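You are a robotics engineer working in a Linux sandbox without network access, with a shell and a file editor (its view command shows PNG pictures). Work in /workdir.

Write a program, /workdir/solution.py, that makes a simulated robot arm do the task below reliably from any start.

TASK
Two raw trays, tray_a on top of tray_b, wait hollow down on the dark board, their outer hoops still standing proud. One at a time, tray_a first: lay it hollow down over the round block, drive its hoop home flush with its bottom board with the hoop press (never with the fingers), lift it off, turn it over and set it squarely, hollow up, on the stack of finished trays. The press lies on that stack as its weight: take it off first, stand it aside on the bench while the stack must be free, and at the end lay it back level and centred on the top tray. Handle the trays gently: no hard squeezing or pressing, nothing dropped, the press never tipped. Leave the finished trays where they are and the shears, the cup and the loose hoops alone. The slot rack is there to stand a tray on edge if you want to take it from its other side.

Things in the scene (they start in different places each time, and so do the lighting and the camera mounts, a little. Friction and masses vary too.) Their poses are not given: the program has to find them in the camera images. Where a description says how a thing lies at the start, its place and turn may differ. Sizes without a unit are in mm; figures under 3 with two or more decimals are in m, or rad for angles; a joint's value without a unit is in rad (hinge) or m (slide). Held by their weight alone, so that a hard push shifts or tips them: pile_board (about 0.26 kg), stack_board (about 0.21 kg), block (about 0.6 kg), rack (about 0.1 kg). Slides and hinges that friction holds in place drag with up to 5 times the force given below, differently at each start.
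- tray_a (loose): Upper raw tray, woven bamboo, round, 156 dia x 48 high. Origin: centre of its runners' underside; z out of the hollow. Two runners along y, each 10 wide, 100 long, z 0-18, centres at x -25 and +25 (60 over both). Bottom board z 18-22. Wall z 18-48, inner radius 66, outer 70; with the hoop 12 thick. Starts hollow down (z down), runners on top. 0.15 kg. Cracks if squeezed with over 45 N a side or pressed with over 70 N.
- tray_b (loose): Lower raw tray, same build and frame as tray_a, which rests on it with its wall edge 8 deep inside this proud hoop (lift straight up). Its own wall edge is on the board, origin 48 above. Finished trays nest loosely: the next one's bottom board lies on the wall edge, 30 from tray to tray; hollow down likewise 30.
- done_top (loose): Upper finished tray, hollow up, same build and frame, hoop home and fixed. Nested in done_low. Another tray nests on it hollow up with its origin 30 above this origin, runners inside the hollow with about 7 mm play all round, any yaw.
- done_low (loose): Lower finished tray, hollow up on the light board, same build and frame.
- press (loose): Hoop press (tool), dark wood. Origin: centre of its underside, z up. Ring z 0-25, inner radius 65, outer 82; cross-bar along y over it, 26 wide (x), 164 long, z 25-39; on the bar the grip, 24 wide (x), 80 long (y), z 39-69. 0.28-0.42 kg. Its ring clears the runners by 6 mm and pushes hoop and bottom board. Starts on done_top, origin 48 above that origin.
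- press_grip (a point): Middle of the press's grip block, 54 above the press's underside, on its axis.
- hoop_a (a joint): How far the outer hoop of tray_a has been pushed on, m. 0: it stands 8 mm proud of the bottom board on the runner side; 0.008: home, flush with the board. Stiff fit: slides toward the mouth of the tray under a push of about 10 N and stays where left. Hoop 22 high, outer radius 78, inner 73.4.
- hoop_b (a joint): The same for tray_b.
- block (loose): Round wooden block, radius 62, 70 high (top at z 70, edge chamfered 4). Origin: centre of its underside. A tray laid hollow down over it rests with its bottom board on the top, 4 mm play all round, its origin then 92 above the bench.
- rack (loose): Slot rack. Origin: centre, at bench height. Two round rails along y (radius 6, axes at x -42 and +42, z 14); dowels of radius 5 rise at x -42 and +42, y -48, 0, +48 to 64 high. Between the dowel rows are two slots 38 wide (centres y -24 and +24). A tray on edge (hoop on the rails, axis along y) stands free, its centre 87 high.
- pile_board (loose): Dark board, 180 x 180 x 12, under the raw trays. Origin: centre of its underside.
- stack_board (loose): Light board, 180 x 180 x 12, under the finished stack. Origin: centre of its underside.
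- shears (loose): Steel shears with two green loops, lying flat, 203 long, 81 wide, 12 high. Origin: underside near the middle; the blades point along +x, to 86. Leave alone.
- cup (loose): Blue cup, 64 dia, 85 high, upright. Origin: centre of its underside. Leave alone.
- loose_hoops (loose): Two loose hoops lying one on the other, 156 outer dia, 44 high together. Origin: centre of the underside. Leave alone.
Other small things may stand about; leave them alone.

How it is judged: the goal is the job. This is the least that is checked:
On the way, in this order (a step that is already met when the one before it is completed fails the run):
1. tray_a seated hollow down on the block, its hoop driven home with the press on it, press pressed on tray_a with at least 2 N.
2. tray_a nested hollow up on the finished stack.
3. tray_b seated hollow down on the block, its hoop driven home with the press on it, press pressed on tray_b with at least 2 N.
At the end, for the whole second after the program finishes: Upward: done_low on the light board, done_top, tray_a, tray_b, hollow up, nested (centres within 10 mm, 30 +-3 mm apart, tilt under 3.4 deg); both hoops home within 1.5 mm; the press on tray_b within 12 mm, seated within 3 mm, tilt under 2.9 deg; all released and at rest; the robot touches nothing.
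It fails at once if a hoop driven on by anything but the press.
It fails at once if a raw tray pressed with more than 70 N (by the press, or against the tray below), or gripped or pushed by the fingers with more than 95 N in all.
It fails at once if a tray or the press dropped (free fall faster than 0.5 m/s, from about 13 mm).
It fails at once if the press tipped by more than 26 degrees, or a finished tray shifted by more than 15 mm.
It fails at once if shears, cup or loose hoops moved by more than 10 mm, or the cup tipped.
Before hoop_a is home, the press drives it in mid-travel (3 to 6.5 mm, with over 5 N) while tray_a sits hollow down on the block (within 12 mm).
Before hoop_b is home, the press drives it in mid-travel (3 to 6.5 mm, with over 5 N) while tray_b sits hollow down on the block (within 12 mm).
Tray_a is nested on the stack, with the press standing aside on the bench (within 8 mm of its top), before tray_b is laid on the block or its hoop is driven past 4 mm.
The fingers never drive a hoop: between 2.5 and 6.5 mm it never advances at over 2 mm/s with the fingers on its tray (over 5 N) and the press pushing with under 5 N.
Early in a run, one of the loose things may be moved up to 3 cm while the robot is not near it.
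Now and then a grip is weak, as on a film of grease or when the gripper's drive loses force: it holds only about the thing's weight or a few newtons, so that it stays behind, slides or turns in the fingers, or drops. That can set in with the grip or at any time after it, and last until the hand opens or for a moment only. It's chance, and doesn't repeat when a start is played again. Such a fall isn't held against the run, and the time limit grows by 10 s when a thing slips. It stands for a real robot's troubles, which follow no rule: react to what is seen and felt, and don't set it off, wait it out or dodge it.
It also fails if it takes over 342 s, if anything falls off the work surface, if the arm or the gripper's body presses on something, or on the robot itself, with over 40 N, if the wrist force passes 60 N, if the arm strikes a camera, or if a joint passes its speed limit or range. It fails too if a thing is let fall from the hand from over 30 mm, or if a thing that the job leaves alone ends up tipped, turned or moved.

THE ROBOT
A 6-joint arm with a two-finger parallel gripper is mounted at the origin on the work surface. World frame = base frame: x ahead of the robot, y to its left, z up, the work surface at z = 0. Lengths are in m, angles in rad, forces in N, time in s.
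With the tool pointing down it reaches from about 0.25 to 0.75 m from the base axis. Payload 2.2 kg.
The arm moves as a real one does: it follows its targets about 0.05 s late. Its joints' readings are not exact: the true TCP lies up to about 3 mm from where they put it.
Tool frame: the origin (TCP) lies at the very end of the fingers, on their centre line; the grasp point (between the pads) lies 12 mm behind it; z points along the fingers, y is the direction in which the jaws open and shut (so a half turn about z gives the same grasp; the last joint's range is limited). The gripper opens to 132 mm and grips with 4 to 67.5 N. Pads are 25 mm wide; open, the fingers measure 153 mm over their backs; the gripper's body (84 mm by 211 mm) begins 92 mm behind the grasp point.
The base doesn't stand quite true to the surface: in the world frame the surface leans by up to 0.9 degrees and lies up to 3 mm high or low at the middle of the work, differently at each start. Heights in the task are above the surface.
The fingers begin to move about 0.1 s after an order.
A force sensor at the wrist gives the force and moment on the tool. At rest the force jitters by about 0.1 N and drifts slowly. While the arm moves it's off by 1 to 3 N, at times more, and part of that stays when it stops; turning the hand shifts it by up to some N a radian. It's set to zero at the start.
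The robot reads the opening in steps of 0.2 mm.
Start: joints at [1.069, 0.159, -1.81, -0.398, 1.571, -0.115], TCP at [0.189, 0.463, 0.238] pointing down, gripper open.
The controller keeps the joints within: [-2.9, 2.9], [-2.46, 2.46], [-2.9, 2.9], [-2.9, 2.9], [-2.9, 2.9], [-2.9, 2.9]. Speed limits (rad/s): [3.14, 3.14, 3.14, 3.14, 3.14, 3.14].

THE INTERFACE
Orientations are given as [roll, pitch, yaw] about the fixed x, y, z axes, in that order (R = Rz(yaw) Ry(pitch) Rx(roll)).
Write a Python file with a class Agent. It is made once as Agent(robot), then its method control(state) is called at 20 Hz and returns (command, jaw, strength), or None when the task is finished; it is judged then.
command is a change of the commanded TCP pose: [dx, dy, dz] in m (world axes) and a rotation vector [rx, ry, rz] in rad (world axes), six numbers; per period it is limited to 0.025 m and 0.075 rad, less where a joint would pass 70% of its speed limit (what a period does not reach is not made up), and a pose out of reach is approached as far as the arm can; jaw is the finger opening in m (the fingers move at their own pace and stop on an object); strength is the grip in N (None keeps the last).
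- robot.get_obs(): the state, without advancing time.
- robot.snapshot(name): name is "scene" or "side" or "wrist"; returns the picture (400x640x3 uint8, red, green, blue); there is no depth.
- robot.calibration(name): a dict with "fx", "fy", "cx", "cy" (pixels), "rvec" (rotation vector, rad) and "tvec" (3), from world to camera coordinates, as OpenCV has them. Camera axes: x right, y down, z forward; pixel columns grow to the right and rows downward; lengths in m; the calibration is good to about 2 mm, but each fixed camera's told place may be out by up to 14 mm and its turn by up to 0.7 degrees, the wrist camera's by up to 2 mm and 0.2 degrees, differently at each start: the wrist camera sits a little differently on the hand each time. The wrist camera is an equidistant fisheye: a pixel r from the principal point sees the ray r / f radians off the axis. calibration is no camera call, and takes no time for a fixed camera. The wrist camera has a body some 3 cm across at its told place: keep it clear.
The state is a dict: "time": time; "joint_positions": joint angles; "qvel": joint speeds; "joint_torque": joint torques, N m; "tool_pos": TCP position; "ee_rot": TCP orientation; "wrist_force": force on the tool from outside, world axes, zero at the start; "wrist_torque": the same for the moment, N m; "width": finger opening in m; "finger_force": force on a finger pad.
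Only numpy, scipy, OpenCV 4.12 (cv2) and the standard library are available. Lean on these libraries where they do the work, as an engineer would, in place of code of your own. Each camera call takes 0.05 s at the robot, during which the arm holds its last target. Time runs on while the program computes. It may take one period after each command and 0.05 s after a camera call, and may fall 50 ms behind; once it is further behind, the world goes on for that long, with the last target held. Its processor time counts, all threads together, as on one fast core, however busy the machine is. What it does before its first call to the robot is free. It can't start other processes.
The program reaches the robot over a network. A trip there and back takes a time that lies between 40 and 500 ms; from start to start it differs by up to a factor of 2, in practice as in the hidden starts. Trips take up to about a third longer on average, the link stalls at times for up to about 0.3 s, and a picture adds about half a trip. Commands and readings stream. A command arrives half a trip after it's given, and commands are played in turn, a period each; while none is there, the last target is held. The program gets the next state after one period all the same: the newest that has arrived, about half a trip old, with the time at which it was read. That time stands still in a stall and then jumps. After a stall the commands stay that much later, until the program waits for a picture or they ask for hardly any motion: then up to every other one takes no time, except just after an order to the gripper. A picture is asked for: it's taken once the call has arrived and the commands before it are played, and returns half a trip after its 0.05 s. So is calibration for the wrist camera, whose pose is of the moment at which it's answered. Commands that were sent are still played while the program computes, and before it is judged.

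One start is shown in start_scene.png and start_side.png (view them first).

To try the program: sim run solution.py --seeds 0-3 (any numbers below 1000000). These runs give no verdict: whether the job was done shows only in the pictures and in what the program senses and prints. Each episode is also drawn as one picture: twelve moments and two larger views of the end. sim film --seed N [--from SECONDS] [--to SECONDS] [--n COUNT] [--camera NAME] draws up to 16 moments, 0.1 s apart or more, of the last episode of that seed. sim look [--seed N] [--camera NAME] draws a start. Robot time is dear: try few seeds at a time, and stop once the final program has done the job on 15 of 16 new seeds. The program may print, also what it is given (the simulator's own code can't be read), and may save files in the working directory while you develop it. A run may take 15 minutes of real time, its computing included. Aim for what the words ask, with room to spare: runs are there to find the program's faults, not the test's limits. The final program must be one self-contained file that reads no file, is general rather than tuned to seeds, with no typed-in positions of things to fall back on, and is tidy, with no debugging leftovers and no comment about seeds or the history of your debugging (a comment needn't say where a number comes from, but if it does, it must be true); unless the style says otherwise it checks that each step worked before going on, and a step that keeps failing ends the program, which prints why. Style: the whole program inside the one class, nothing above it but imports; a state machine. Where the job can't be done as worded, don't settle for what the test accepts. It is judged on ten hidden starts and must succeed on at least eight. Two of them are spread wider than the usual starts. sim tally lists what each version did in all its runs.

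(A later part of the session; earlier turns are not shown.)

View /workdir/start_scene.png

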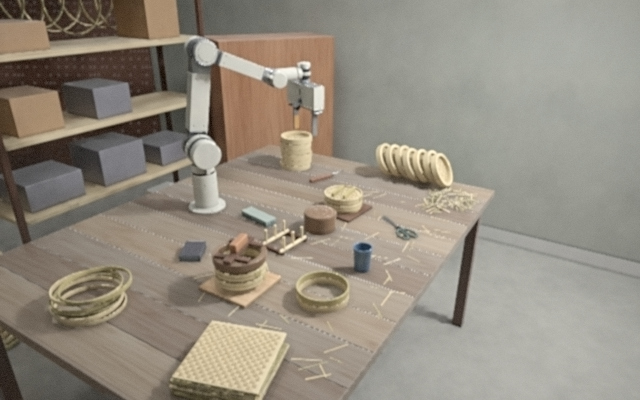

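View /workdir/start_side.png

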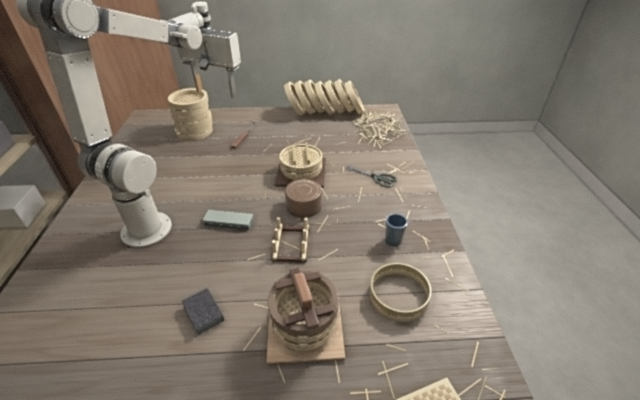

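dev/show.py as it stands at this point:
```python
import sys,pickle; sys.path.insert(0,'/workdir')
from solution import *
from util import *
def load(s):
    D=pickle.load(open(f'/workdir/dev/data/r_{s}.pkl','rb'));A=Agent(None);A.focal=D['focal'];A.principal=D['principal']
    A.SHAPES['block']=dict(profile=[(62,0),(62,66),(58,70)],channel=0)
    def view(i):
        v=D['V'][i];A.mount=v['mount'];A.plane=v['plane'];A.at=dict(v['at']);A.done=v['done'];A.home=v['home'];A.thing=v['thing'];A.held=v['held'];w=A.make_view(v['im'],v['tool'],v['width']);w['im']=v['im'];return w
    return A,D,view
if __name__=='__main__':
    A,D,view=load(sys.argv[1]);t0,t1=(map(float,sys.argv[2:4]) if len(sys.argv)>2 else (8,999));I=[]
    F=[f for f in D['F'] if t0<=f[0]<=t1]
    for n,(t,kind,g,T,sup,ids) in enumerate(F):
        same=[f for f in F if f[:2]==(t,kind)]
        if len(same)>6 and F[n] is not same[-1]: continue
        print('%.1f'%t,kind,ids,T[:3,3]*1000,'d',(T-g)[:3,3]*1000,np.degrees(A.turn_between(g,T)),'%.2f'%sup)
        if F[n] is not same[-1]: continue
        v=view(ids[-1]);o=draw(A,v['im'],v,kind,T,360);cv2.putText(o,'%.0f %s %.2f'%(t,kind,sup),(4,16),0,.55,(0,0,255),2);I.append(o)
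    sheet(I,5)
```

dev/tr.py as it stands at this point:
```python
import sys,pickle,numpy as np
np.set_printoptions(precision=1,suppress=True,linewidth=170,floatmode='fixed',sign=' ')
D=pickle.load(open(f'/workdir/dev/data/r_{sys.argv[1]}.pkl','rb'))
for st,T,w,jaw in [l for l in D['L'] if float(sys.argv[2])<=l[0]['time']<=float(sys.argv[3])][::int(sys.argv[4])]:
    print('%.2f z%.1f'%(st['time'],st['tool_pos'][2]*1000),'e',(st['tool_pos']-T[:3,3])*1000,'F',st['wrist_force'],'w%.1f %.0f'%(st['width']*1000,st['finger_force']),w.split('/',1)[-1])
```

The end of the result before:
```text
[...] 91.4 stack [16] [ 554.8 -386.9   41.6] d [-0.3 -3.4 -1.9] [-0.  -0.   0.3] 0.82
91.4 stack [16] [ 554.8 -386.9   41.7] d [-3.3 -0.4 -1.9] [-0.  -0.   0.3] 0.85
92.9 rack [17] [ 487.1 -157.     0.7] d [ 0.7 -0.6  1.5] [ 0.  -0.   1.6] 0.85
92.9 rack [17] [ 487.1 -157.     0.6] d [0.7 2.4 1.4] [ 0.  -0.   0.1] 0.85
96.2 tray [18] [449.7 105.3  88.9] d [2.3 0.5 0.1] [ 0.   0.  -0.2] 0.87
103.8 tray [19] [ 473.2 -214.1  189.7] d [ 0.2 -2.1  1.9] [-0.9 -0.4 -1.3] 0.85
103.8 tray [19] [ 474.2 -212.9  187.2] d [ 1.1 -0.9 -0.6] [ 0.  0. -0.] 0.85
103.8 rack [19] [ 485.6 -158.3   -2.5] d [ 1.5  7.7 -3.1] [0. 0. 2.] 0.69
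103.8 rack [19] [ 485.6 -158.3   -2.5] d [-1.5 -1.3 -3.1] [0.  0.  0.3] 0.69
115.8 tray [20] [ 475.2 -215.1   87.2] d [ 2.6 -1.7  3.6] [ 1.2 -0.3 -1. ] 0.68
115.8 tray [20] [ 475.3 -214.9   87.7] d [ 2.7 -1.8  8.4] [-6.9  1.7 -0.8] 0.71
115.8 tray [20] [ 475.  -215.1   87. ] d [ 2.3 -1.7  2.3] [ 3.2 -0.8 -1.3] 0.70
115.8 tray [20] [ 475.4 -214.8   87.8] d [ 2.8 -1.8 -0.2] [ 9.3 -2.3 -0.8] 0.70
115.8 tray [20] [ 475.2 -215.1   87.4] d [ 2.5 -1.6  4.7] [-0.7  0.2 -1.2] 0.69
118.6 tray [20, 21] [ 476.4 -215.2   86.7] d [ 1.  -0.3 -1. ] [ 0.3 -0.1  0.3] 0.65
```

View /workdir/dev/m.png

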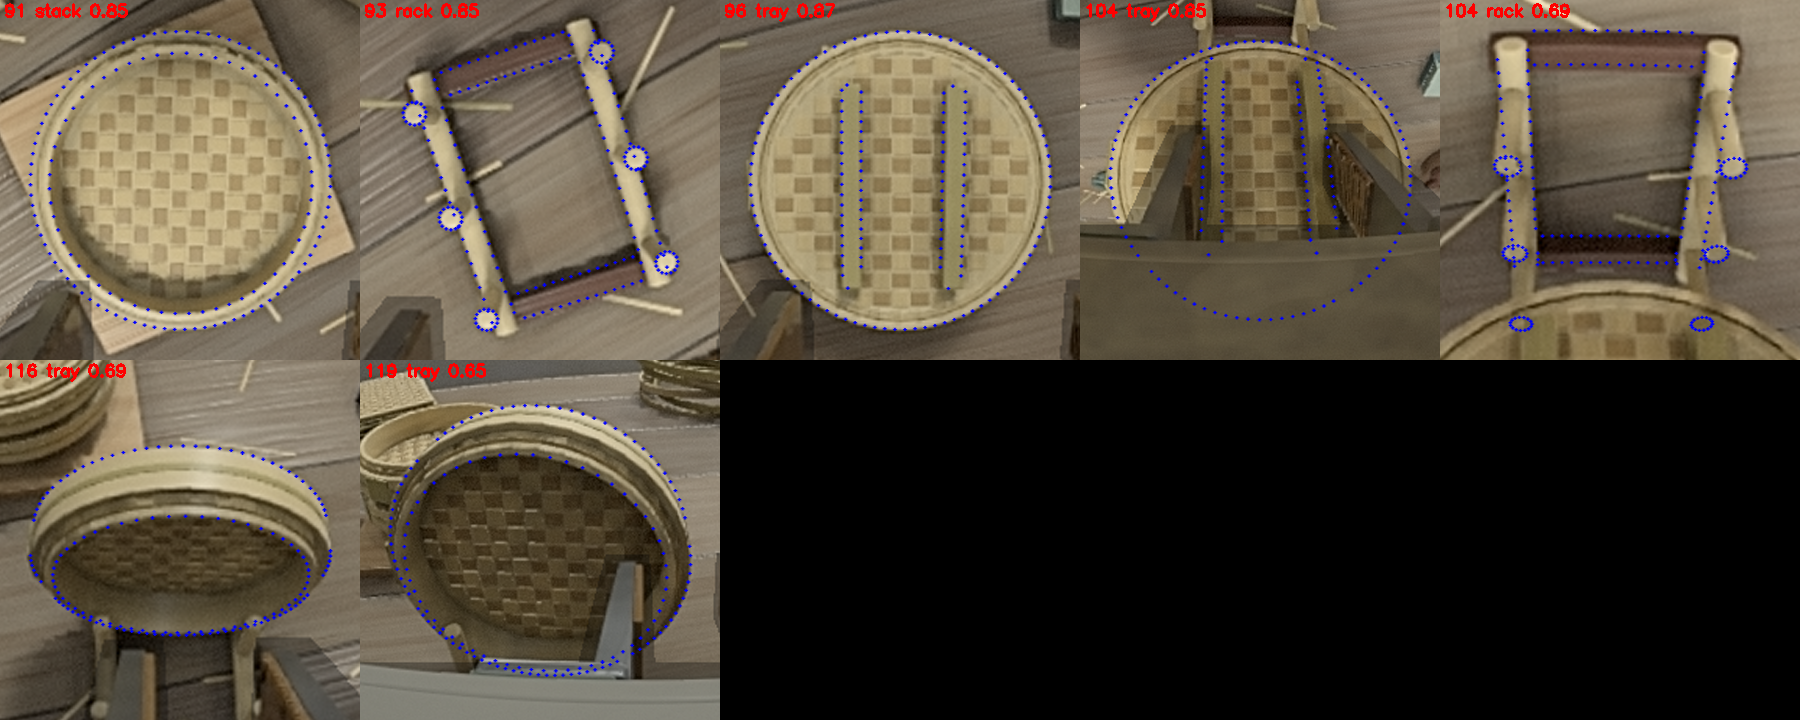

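```bash
cd /workdir/dev; cat > t13.py <<'E'
from show import *
import glob
for f in sorted(glob.glob('data/r_*.pkl')):
    s=f[7:-4];A,D,view=load(s)
    for i,v in enumerate(D['V']):
        if v['held'] is not None and .05<v['width']<.07 and v['home'] and (v['tool']@v['held'])[2,2]>-.3:
            w=view(i);A.grip='runners';A.slid=False;A.state=dict(width=.06);R=v['at']['rack'];T=w['tool']@v['held']
            m=R[:3,1]*np.sign(R[:3,1]@T[:3,2])
            try: H=w['tool']@A.fit_held(w)
            except Exception: continue
            Lo=A.fit('tray',T,[w],A.IN_HAND['runners'],about=w['tool'])[0]
            low=np.linalg.inv(T)@np.r_[A.middle(T)-(0,0,.066),1]
            A.hide(w,H,A.hull());F=A.find_again('rack',R,w)
            o=[]
            for d in(-9,-6,-3,0,3,6,9):
                G,sup=A.fit('rack',A.shifted(R,m*d/1000),[w]);o.append('%.1f/%.2f'%((G-R)[:3,3]@m*1000,sup))
            S=A.fit('rack',R,[w],A.SEATED)[0]
            # relative place once standing
            w2=view(i+1);rel=''
            if D['V'][i+1]['held'] is None:
                FF=[x for x in D['F'] if x[5]==[i+1] and x[1]=='tray']
                if FF:
                    b=max(FF,key=lambda x:x[4])[3];A.hide(w2,b,A.hull());G,sup=A.fit('rack',F,[w2]);y=(A.apply(b,(0,0,.033))-G[:3,3])@m*1000;rel='rel %.1f (%.2f)'%(y-24*np.sign(y),sup)
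            print(s,'%.0f'%v['t'],'held %.1f loose %.1f'%(((H-T)@low)[:3]@m*1000,((Lo-T)@low)[:3]@m*1000),'rack %.1f dz %.1f seated %.1f'%((F-R)[:3,3]@m*1000,(F-R)[2,3]*1000,(S-R)[:3,3]@m*1000),*o,rel)
E
OMP_NUM_THREADS=1 python3 t13.py; python3 tr.py 26 162 174 4; python3 show.py 26 158 190
```

```text
0 88 held 0.2 loose -0.6 rack 3.1 dz -2.4 seated 1.2 3.1/0.74 3.1/0.74 3.1/0.74 3.1/0.74 3.1/0.74 3.2/0.74 3.2/0.74 rel -2.6 (0.74)
0 184 held -2.0 loose -2.7 rack 0.2 dz 2.9 seated 2.0 0.2/0.71 0.2/0.71 0.2/0.71 0.2/0.71 0.2/0.71 0.2/0.71 0.2/0.71 rel 5.3 (0.85)
1 91 held 1.0 loose 1.8 rack 3.0 dz -4.0 seated -1.0 3.0/0.72 3.0/0.71 3.0/0.72 3.1/0.71 3.0/0.72 3.0/0.72 3.1/0.72 rel 0.3 (0.00)
1 202 held -0.0 loose -1.8 rack -1.2 dz -2.1 seated -2.8 -1.2/0.69 -1.2/0.69 -1.2/0.69 -1.2/0.69 -1.2/0.69 -1.2/0.69 -1.2/0.69 rel -1.4 (0.00)
101 104 held -0.6 loose -3.0 rack -1.6 dz -3.1 seated -4.2 -1.6/0.69 -1.6/0.69 -1.6/0.69 -1.6/0.69 -1.5/0.69 -1.6/0.69 -1.6/0.68 rel -1.0 (0.00)
13 93 held -13.7 loose -13.7 rack -2.7 dz -0.3 seated -2.9 -2.7/0.71 -2.7/0.71 -2.7/0.71 -2.7/0.71 -2.7/0.71 -2.7/0.70 -2.6/0.70 rel -1.0 (0.00)
13 206 held 0.5 loose -1.2 rack -1.3 dz -2.5 seated -3.1 -1.4/0.59 -1.3/0.59 -1.3/0.59 -1.3/0.59 -1.3/0.58 -1.3/0.59 -1.3/0.59 rel -1.9 (0.00)
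14 90 held -0.4 loose -0.3 rack -1.2 dz 0.8 seated -0.6 -1.3/0.59 -1.3/0.59 -1.3/0.58 -1.2/0.59 -1.2/0.59 -1.2/0.59 -1.2/0.59 rel 1.5 (0.00)
14 170 held -0.1 loose 0.4 rack -0.1 dz 0.3 seated 0.1 -0.1/0.64 -0.1/0.64 -0.1/0.64 -0.1/0.64 -0.1/0.64 -0.1/0.64 -0.1/0.64 rel 1.5 (0.00)
15 90 held 1.1 loose 0.0 rack 0.9 dz -2.2 seated -0.9 0.1/0.60 0.2/0.61 0.1/0.60 0.2/0.60 0.2/0.60 0.2/0.60 0.2/0.60 rel -2.3 (0.00)
15 171 held -0.3 loose -2.9 rack -0.2 dz -0.7 seated -0.7 -0.2/0.69 -0.2/0.68 -0.2/0.69 -0.2/0.68 -0.2/0.68 -0.2/0.68 -0.1/0.69 rel -2.4 (0.00)
19 117 held -0.3 loose -1.8 rack -1.5 dz -3.0 seated -4.0 -1.5/0.72 -1.5/0.72 -1.5/0.72 -1.5/0.72 -1.5/0.73 -1.5/0.73 -1.5/0.72 
19 170 held 0.5 loose -1.7 rack -2.6 dz -2.5 seated -4.7 -2.7/0.71 -2.7/0.72 -2.6/0.72 -2.6/0.72 -2.7/0.72 -2.7/0.71 -2.6/0.72 rel -4.8 (0.00)
2 94 held 2.3 loose 2.1 rack 3.0 dz -2.9 seated 0.5 3.1/0.67 3.1/0.67 3.1/0.67 3.1/0.67 3.1/0.67 3.1/0.67 3.1/0.67 rel -2.1 (0.00)
2 174 held 0.4 loose -1.4 rack -0.1 dz -0.3 seated -0.4 -0.1/0.73 -0.1/0.73 -0.1/0.73 -0.1/0.74 -0.1/0.73 -0.1/0.73 -0.1/0.73 rel -3.4 (0.00)
24 87 held -0.3 loose -0.4 rack 0.1 dz 3.5 seated 3.2 0.1/0.71 0.1/0.71 0.1/0.70 0.1/0.71 0.1/0.71 0.1/0.70 0.1/0.71 rel 3.0 (0.00)
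24 169 held -0.2 loose -0.5 rack -0.2 dz 0.6 seated 0.1 -0.3/0.66 -0.3/0.66 -0.3/0.68 -0.2/0.66 -0.2/0.67 -0.2/0.68 -0.2/0.67 rel 3.0 (0.00)
26 102 held 0.1 loose 0.1 rack -1.7 dz 0.2 seated -1.6 -1.7/0.62 -1.7/0.62 -1.7/0.62 -1.7/0.62 -1.7/0.62 -1.7/0.62 -1.7/0.62 rel -1.9 (0.81)
26 210 held 0.3 loose -0.2 rack -2.0 dz 0.6 seated -1.6 -2.0/0.69 -2.0/0.69 -2.0/0.68 -2.0/0.69 -2.0/0.68 -2.0/0.69 -2.0/0.69 rel -2.7 (0.75)
28 91 held -0.9 loose -2.0 rack -1.4 dz -0.4 seated -1.6 -1.2/0.71 -1.2/0.71 -1.2/0.71 -1.2/0.71 -1.2/0.70 -1.2/0.70 -1.2/0.71 rel 2.8 (0.00)
28 174 held -1.3 loose -2.0 rack -1.2 dz -0.4 seated -1.5 -1.2/0.73 -1.2/0.74 -1.2/0.74 -1.2/0.74 -1.2/0.74 -1.1/0.74 -1.1/0.74 rel 3.6 (0.00)
3 89 held -0.7 loose -2.1 rack -2.8 dz 1.8 seated -1.5 -2.8/0.66 -2.8/0.67 -2.8/0.66 -2.8/0.66 -2.8/0.67 -2.8/0.65 -2.8/0.65 rel 3.2 (0.00)
3 173 held -0.6 loose -1.9 rack 0.3 dz -0.4 seated 0.1 0.4/0.66 0.4/0.66 0.4/0.65 0.4/0.66 0.4/0.66 0.4/0.66 0.4/0.65 rel 3.8 (0.00)
4 85 held 0.1 loose -0.4 rack 4.0 dz -0.5 seated 3.7 4.1/0.69 4.1/0.70 4.1/0.70 4.1/0.69 4.1/0.70 4.1/0.69 4.1/0.69 rel -5.2 (0.00)
4 187 held 3.6 loose 3.6 rack 0.1 dz 0.2 seated 0.2 0.0/0.68 0.0/0.68 0.0/0.68 0.1/0.68 0.1/0.68 0.0/0.68 0.1/0.68 rel -4.4 (0.00)
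5 85 held 2.5 loose 2.3 rack 5.9 dz -1.8 seated 4.3 5.6/0.59 5.6/0.59 5.6/0.58 5.5/0.58 5.5/0.58 5.6/0.58 5.7/0.58 rel 1.6 (0.00)
5 169 held -0.3 loose -1.8 rack 4.0 dz -1.9 seated 2.2 4.0/0.68 4.0/0.68 4.0/0.68 4.0/0.68 4.1/0.68 4.1/0.68 4.1/0.68 rel -1.7 (0.00)
6 157 held 1.8 loose 0.7 rack 1.8 dz -1.1 seated 0.9 1.7/0.67 1.7/0.67 1.7/0.67 1.7/0.67 1.7/0.67 1.7/0.67 1.7/0.67 rel -2.0 (0.00)
6 278 held 0.7 loose -1.6 rack -0.5 dz -2.1 seated -2.3 -0.5/0.68 -0.5/0.68 -0.5/0.69 -0.5/0.68 -0.5/0.69 -0.5/0.69 -0.5/0.69 rel -3.1 (0.00)
7 132 held 2.0 loose 2.1 rack 5.8 dz -1.8 seated 3.6 4.9/0.69 5.0/0.69 5.0/0.70 5.0/0.68 5.0/0.69 5.0/0.70 5.0/0.69 rel -0.2 (0.00)
7 230 held -0.6 loose -1.8 rack 0.1 dz 0.3 seated 0.3 0.2/0.74 0.2/0.73 0.2/0.73 0.2/0.73 0.3/0.73 0.2/0.73 0.3/0.73 rel -1.5 (0.00)
8 121 held -0.4 loose -2.3 rack 1.2 dz -3.9 seated -1.7 1.2/0.66 1.2/0.65 1.2/0.64 1.2/0.65 1.2/0.65 1.2/0.65 1.2/0.65 rel -1.8 (0.00)
8 243 held -1.3 loose -0.7 rack -2.8 dz -1.0 seated -3.5 -2.8/0.72 -2.8/0.74 -2.8/0.72 -2.8/0.73 -2.8/0.73 -2.8/0.72 -2.8/0.72 rel 3.3 (0.00)
162.13 z127.7 e [ 0.0  0.2 -0.1] F [ 0.0  0.1 -3.4] w79.8 35 lower/feel/advance
162.33 z127.7 e [ 0.0  0.2  0.5] F [ 0.2 -0.1 -3.5] w79.8 35 lower/feel/advance
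162.53 z127.9 e [ 0.6  0.3  1.3] F [ 0.6  0.1 -3.4] w79.8 35 lower/feel/advance
162.71 z126.5 e [-0.0  0.2  0.5] F [ 0.1  0.1 -3.6] w79.8 35 lower/feel/advance
162.93 z126.0 e [ 0.1  0.2  0.7] F [-0.0  0.1 -3.6] w79.8 35 lower/feel/advance
163.13 z125.4 e [ 0.1  0.2  0.6] F [ 0.0  0.2 -3.6] w79.8 35 lower/feel/advance
163.33 z124.7 e [ 0.1  0.2  0.6] F [ 0.1  0.2 -3.4] w79.8 35 lower/feel/advance
163.53 z124.1 e [ 0.1  0.2  0.7] F [ 0.1 -0.2 -3.5] w79.8 35 lower/feel/advance
163.72 z123.5 e [ 0.1  0.2  0.7] F [ 0.1 -0.0 -3.5] w79.8 35 lower/feel/advance
163.93 z123.0 e [ 0.2  0.2  0.7] F [ 0.0  0.0 -3.5] w79.8 35 lower/feel/advance
164.13 z122.8 e [ 0.6  0.3 -0.1] F [-0.3 -0.2 -0.1] w79.8 35 look/wait
164.33 z122.6 e [ 0.7  0.3 -0.2] F [-0.4  0.3  1.0] w79.8 60 look/wait
164.75 z122.6 e [ 0.6  0.3  0.2] F [ 1.2  0.4  2.5] w79.8 60 push/advance
164.95 z122.6 e [ 0.6  0.3  0.6] F [ 1.3  0.5  2.5] w79.8 60 push/advance
165.16 z122.5 e [ 0.5  0.3  1.1] F [ 1.4  1.0  3.7] w79.8 60 push/advance
165.36 z122.5 e [ 0.4  0.3  1.6] F [ 1.6  0.9  3.7] w79.8 60 push/advance
165.56 z122.5 e [ 0.4  0.3  2.0] F [ 1.2  1.3  5.1] w79.8 60 push/advance
165.76 z121.7 e [ 0.3  0.3  1.7] F [ 0.9  1.7  6.6] w79.8 60 push/advance
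165.95 z121.2 e [ 0.3  0.3  1.7] F [ 0.7  1.7  6.7] w79.8 60 push/advance
166.16 z120.6 e [ 0.2  0.4  1.7] F [ 0.7  1.6  6.5] w79.8 60 push/advance
166.34 z120.2 e [ 0.2  0.4  1.7] F [ 0.8  1.5  6.7] w79.8 60 push/advance
166.56 z119.6 e [ 0.2  0.4  1.7] F [ 0.5  1.5  6.6] w79.8 60 push/advance
166.75 z119.1 e [ 0.2  0.3  1.6] F [ 0.5  1.2  6.7] w79.8 60 push/advance
166.96 z118.5 e [ 0.1  0.3  1.6] F [ 0.6  1.2  6.5] w79.8 60 push/advance
167.16 z118.1 e [ 0.1  0.4  1.7] F [-0.6  0.6  8.2] w79.8 61 push/advance
167.36 z117.6 e [ 0.1  0.3  1.7] F [-0.7  0.6  8.1] w79.8 61 push/advance
167.47 z117.4 e [ 0.1  0.3  1.8] F [-0.8  0.9  7.9] w79.8 61 push/advance
167.76 z116.8 e [ 0.1  0.3  1.5] F [-0.7  0.6  8.2] w79.8 61 push/advance
167.96 z116.8 e [ 0.1  0.4  2.0] F [-1.7  0.5  7.8] w79.8 61 push/advance
168.15 z116.0 e [ 0.0  0.3  1.7] F [-0.7  0.7  8.2] w79.8 61 push/advance
168.36 z115.5 e [-0.0  0.3  1.7] F [-0.9  0.6  8.3] w79.8 61 push/advance
168.56 z115.0 e [-0.0  0.3  1.7] F [-0.9  0.3  8.2] w79.8 61 push/advance
168.76 z114.5 e [-0.0  0.3  1.7] F [-0.9  0.3  8.2] w79.8 61 push/advance
168.96 z113.9 e [-0.1  0.3  1.5] F [-1.1  0.3  8.2] w79.8 61 push/advance
169.16 z113.4 e [-0.1  0.3  1.5] F [-1.1  0.3  8.1] w79.8 61 push/advance
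169.36 z112.9 e [-0.1  0.3  1.5] F [-1.0  0.2  8.1] w79.8 61 push/advance
169.56 z112.4 e [-0.1  0.3  1.4] F [-1.0  0.1  8.2] w79.8 62 push/advance
169.76 z111.8 e [-0.2  0.3  1.4] F [-1.0 -0.0  8.4] w79.8 62 push/advance
169.95 z111.3 e [-0.2  0.3  1.4] F [-1.0 -0.1  8.2] w79.8 62 push/advance
170.15 z110.9 e [-0.2  0.3  1.5] F [-2.5 -0.1 10.6] w79.8 63 push/advance
170.35 z110.9 e [ 0.2  0.3  2.0] F [-3.2 -0.8 13.0] w79.8 65 push/advance
170.55 z110.9 e [ 0.8  0.3  2.5] F [-3.5 -0.5 15.2] w79.8 67 push/advance
170.75 z110.9 e [ 1.4  0.3  3.0] F [-3.9 -0.5 17.5] w79.8 68 push/advance
170.93 z110.9 e [ 1.6  0.3  3.0] F [-4.2 -0.6 19.6] w79.8 69 look/wait
171.40 z110.9 e [ 1.7  0.2  1.5] F [-4.2 -0.6 19.6] w79.8 70 move
171.60 z110.9 e [ 1.6  0.2 -2.4] F [-4.2 -0.7 19.7] w79.8 70 move
171.79 z110.9 e [ 0.6 -0.1 -6.3] F [  3.4   1.6  11.8] w79.8 66 move
172.00 z110.8 e [ -3.5  -1.0 -10.3] F [ 0.8 -0.1 -0.4] w79.8 60 move
172.20 z116.4 e [-2.9 -0.9 -6.2] F [ 0.6  0.1 -3.6] w79.8 60 settle/wait
172.53 z121.9 e [-0.3 -0.3 -0.9] F [ 0.0  0.0 -3.7] w79.8 35 move
172.72 z122.1 e [-0.0 -0.3 -3.7] F [ 0.1  0.2 -3.6] w79.8 35 move
172.93 z124.7 e [ 0.0 -0.2 -7.9] F [ 0.0 -0.1 -3.9] w79.8 35 move
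173.13 z131.9 e [ 0.3 -0.2 -7.5] F [-0.4  0.1 -3.8] w79.8 35 move
173.33 z139.0 e [ 0.4 -0.3 -3.4] F [ 0.0  0.0 -3.4] w79.8 35 move
173.51 z142.5 e [ 0.5 -0.3 -1.7] F [ 0.2  0.1 -3.3] w79.8 35 carry/travel/move
173.73 z142.9 e [-0.1 -0.4 -4.9] F [ 0.2  0.2 -4.2] w79.8 35 carry/travel/move
173.89 z148.3 e [ 1.5  0.1  0.6] F [ 0.6  0.1 -2.7] w79.8 35 carry/look/wait
160.0 press [28] [477.8 162.2 112.5] d [-0.7  0.7  0.5] [ 0.  0. -0.] 0.72
160.0 press [28] [477.9 162.2 112. ] d [-0.6  0.8 -0. ] [ 0.  0. -0.] 0.73
171.3 press [29] [478.4 162.4  79.5] d [-0.2  0.1 -0.3] [ 0.   0.  -0.6] 0.68
171.3 press [30] [478.8 162.3  74.1] d [-1.4  0.2  6. ] [ 0.  -0.   0.4] 0.71
174.4 press [31] [478.2 162.  109.7] d [ 0.2 -0.  -1.7] [ 0.   0.1 -0. ] 0.78
184.9 press [32] [477.2 162.7  75.9] d [-1.1  0.2  3. ] [ 0.  -0.  -0.4] 0.68
184.9 press [33] [478.4 162.4  75.4] d [-1.3  0.   2.6] [ 0.  -0.   0.2] 0.63
187.9 press [34] [267.  244.4 110.9] d [ 0.2 -0.3 -0.4] [ 0.   0.1 -0. ] 0.78
```

```bash
cd /workdir; for s in 104 105 106 107; do sim run solution.py --seeds $s > dev/data/f$s.txt 2>&1 & done; wait; cat dev/data/f10[4-7].txt; sim tally | grep stands
```

```text
seed 104: ran (251.43 s, 2.76 s of it while the program computed)
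  peaks (forces smoothed over 0.04 s; joint_speed as a share of its limit): {'wrist_N': 21.68, 'joint_speed': 0.47}
  printed:
    96 s, rack_tray: the grip is weak
    Finished: both trays are on the stack, under the press.
seed 104 drawn, picture: /workdir/pics/film_40_104.png
1 run
seed 105: ran (242.37 s, 2.86 s of it while the program computed)
  peaks (forces smoothed over 0.04 s; joint_speed as a share of its limit): {'wrist_N': 21.04, 'joint_speed': 0.52}
  printed:
    43 s, lay_tray: the grip is weak
    Finished: both trays are on the stack, under the press.
seed 105 drawn, picture: /workdir/pics/film_38_105.png
1 run
seed 106: ran (248.55 s, 2.9 s of it while the program computed)
  peaks (forces smoothed over 0.04 s; joint_speed as a share of its limit): {'wrist_N': 21.54, 'joint_speed': 0.53}
  printed:
    Finished: both trays are on the stack, under the press.
seed 106 drawn, picture: /workdir/pics/film_39_106.png
1 run
seed 107: ran (228.07 s, 3.03 s of it while the program computed)
  peaks (forces smoothed over 0.04 s; joint_speed as a share of its limit): {'wrist_N': 21.57, 'joint_speed': 0.52}
  printed:
    Finished: both trays are on the stack, under the press.
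seed 107 drawn, picture: /workdir/pics/film_37_107.png
1 run
version 24, solution.py as it stands: 8 runs, on seeds 100-107; peak wrist force 24 N, highest fall 0 mm, largest shift of a thing to be left alone 3 mm
```

```bash
cd /workdir; for s in 108 109 110 111; do sim run solution.py --seeds $s > dev/data/f$s.txt 2>&1 & done; wait; cat dev/data/f{108,109,110,111}.txt; sim tally | grep stands
cat > dev/ends.py <<'E'
import cv2,glob,sys,re,numpy as np
I=[]
for s in range(int(sys.argv[1]),int(sys.argv[2])+1):
    f=re.search(r'picture: (\S+)',open(f'/workdir/dev/data/f{s}.txt').read())[1];a=cv2.imread(f)[675:]
    o=np.hstack([cv2.resize(a[125:275,240:373],(400,450),interpolation=cv2.INTER_CUBIC),a[:,700:1100]]);cv2.putText(o,str(s),(5,25),0,.9,(0,0,255),2);I.append(o)
cv2.imwrite('/workdir/dev/m.png',np.vstack([np.hstack(I[i:i+2]) for i in range(0,len(I),2)]))
E
python3 dev/ends.py 100 107
```

View /workdir/dev/m.png

```text
seed 108: ran (242.62 s, 2.81 s of it while the program computed)
  peaks (forces smoothed over 0.04 s; joint_speed as a share of its limit): {'wrist_N': 24.59, 'joint_speed': 0.54}
  printed:
    Finished: both trays are on the stack, under the press.
seed 108 drawn, picture: /workdir/pics/film_41_108.png
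1 run
seed 109: ran (267.59 s, 3.32 s of it while the program computed)
  peaks (forces smoothed over 0.04 s; joint_speed as a share of its limit): {'wrist_N': 21.35, 'joint_speed': 0.53}
  printed:
    101 s, rack_tray: the grip is weak
    Finished: both trays are on the stack, under the press.
seed 109 drawn, picture: /workdir/pics/film_44_109.png
1 run
seed 110: ran (238.7 s, 2.91 s of it while the program computed)
  peaks (forces smoothed over 0.04 s; joint_speed as a share of its limit): {'wrist_N': 21.28, 'joint_speed': 0.54}
  printed:
    Finished: both trays are on the stack, under the press.
seed 110 drawn, picture: /workdir/pics/film_43_110.png
1 run
seed 111: ran (251.77 s, 2.92 s of it while the program computed)
  peaks (forces smoothed over 0.04 s; joint_speed as a share of its limit): {'wrist_N': 22.19, 'joint_speed': 0.53}
  printed:
    Finished: both trays are on the stack, under the press.
seed 111 drawn, picture: /workdir/pics/film_42_111.png
1 run
version 24, solution.py as it stands: 12 runs, on seeds 100-111; peak wrist force 25 N, highest fall 0 mm, largest shift of a thing to be left alone 3 mm
```

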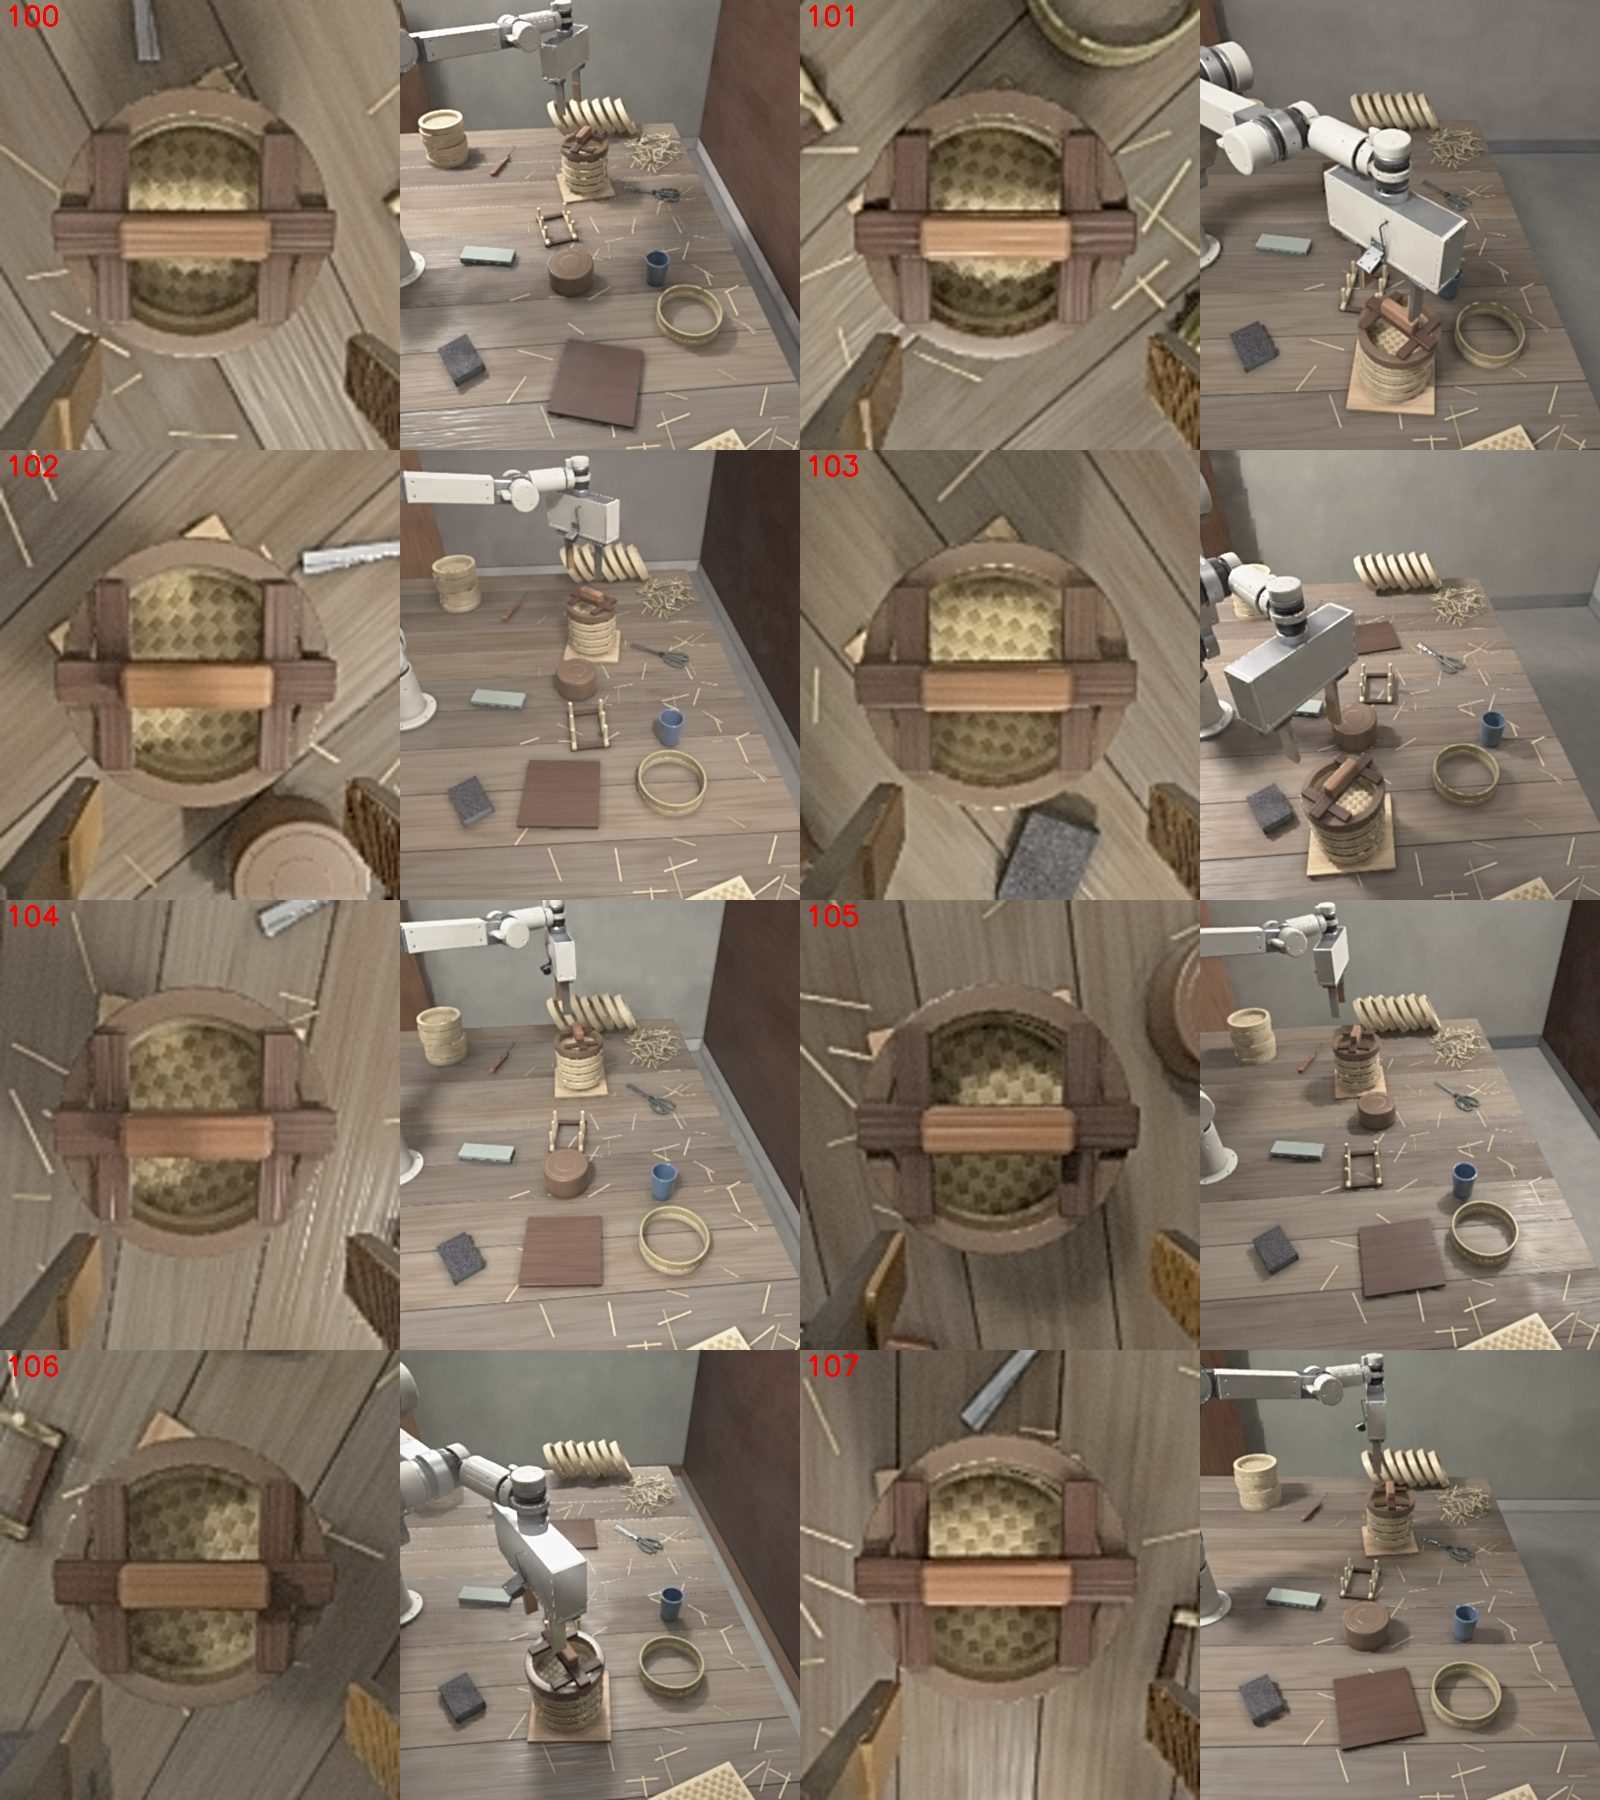

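```bash
cd /workdir; for s in 112 113 114 115; do sim run solution.py --seeds $s > dev/data/f$s.txt 2>&1 & done; wait; cat dev/data/f{112,113,114,115}.txt; sim tally | grep stands; python3 dev/ends.py 108 115; grep -n -i -E "seed|debug|note\(|open\(|pickle" solution.py; wc -l solution.py
```

View /workdir/dev/m.png

```text
seed 112: ran (231.47 s, 2.82 s of it while the program computed)
  peaks (forces smoothed over 0.04 s; joint_speed as a share of its limit): {'wrist_N': 21.35, 'joint_speed': 0.47}
  printed:
    Finished: both trays are on the stack, under the press.
seed 112 drawn, picture: /workdir/pics/film_46_112.png
1 run
seed 113: ran (231.52 s, 2.65 s of it while the program computed)
  peaks (forces smoothed over 0.04 s; joint_speed as a share of its limit): {'wrist_N': 20.86, 'joint_speed': 0.53}
  printed:
    Finished: both trays are on the stack, under the press.
seed 113 drawn, picture: /workdir/pics/film_48_113.png
1 run
seed 114: ran (275.9 s, 2.75 s of it while the program computed)
  peaks (forces smoothed over 0.04 s; joint_speed as a share of its limit): {'wrist_N': 22.03, 'joint_speed': 0.53}
  printed:
    205 s, rack_tray: the grip is weak
    Finished: both trays are on the stack, under the press.
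seed 114 drawn, picture: /workdir/pics/film_45_114.png
1 run
seed 115: ran (242.77 s, 2.71 s of it while the program computed)
  peaks (forces smoothed over 0.04 s; joint_speed as a share of its limit): {'wrist_N': 21.82, 'joint_speed': 0.54}
  printed:
    88 s, rack_tray: the grip is weak
    Finished: both trays are on the stack, under the press.
seed 115 drawn, picture: /workdir/pics/film_47_115.png
1 run
version 24, solution.py as it stands: 16 runs, on seeds 100-115; peak wrist force 25 N, highest fall 0 mm, largest shift of a thing to be left alone 3 mm
1217 solution.py
```

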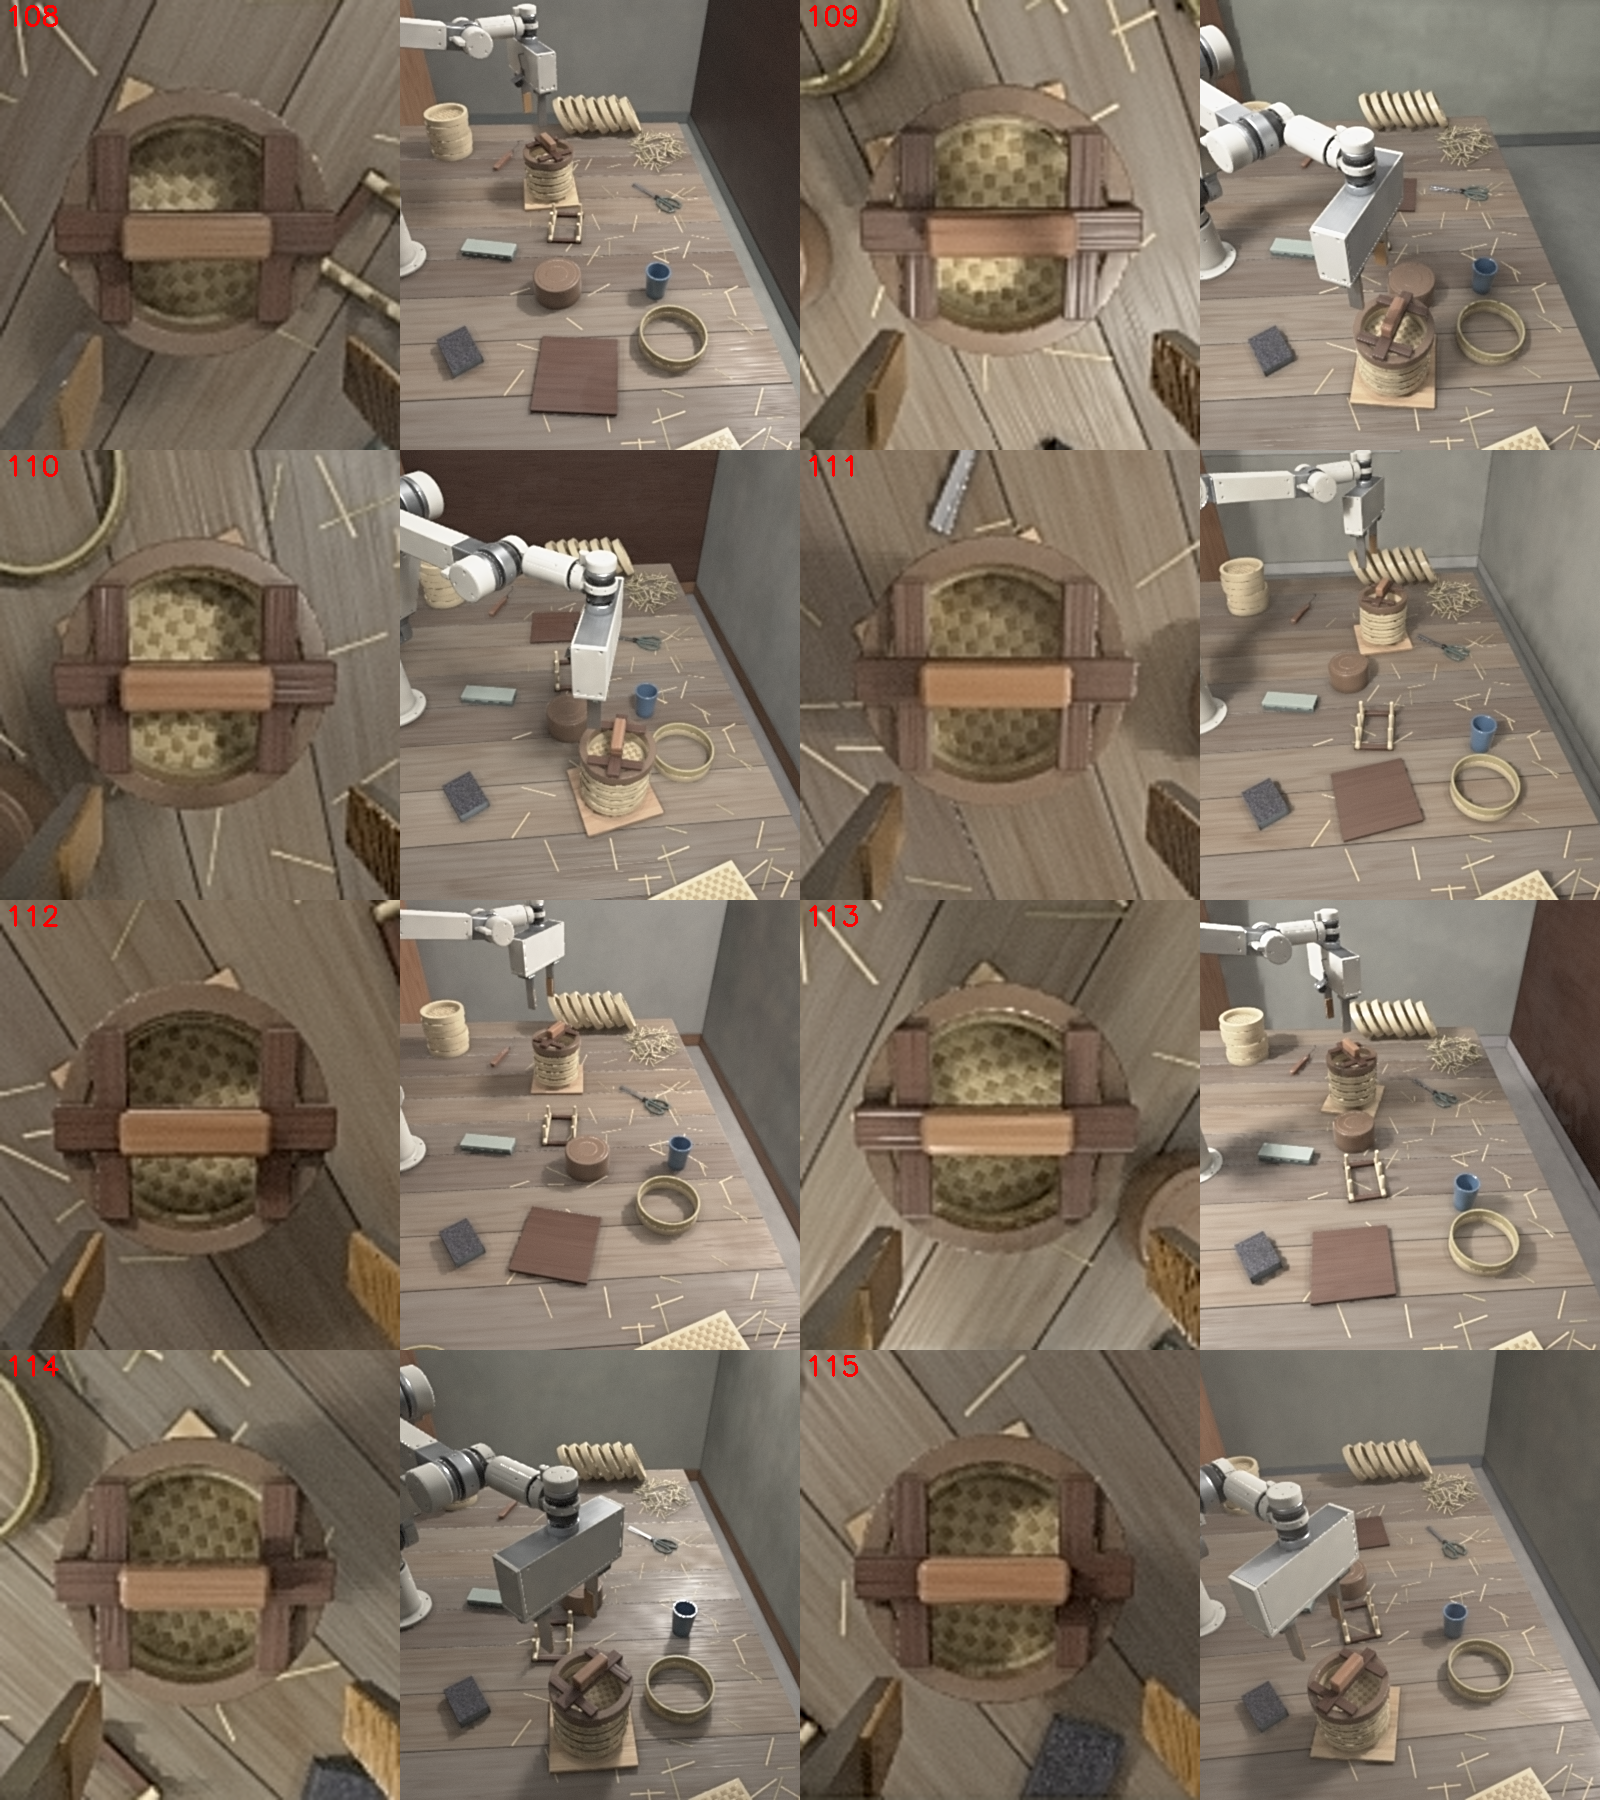

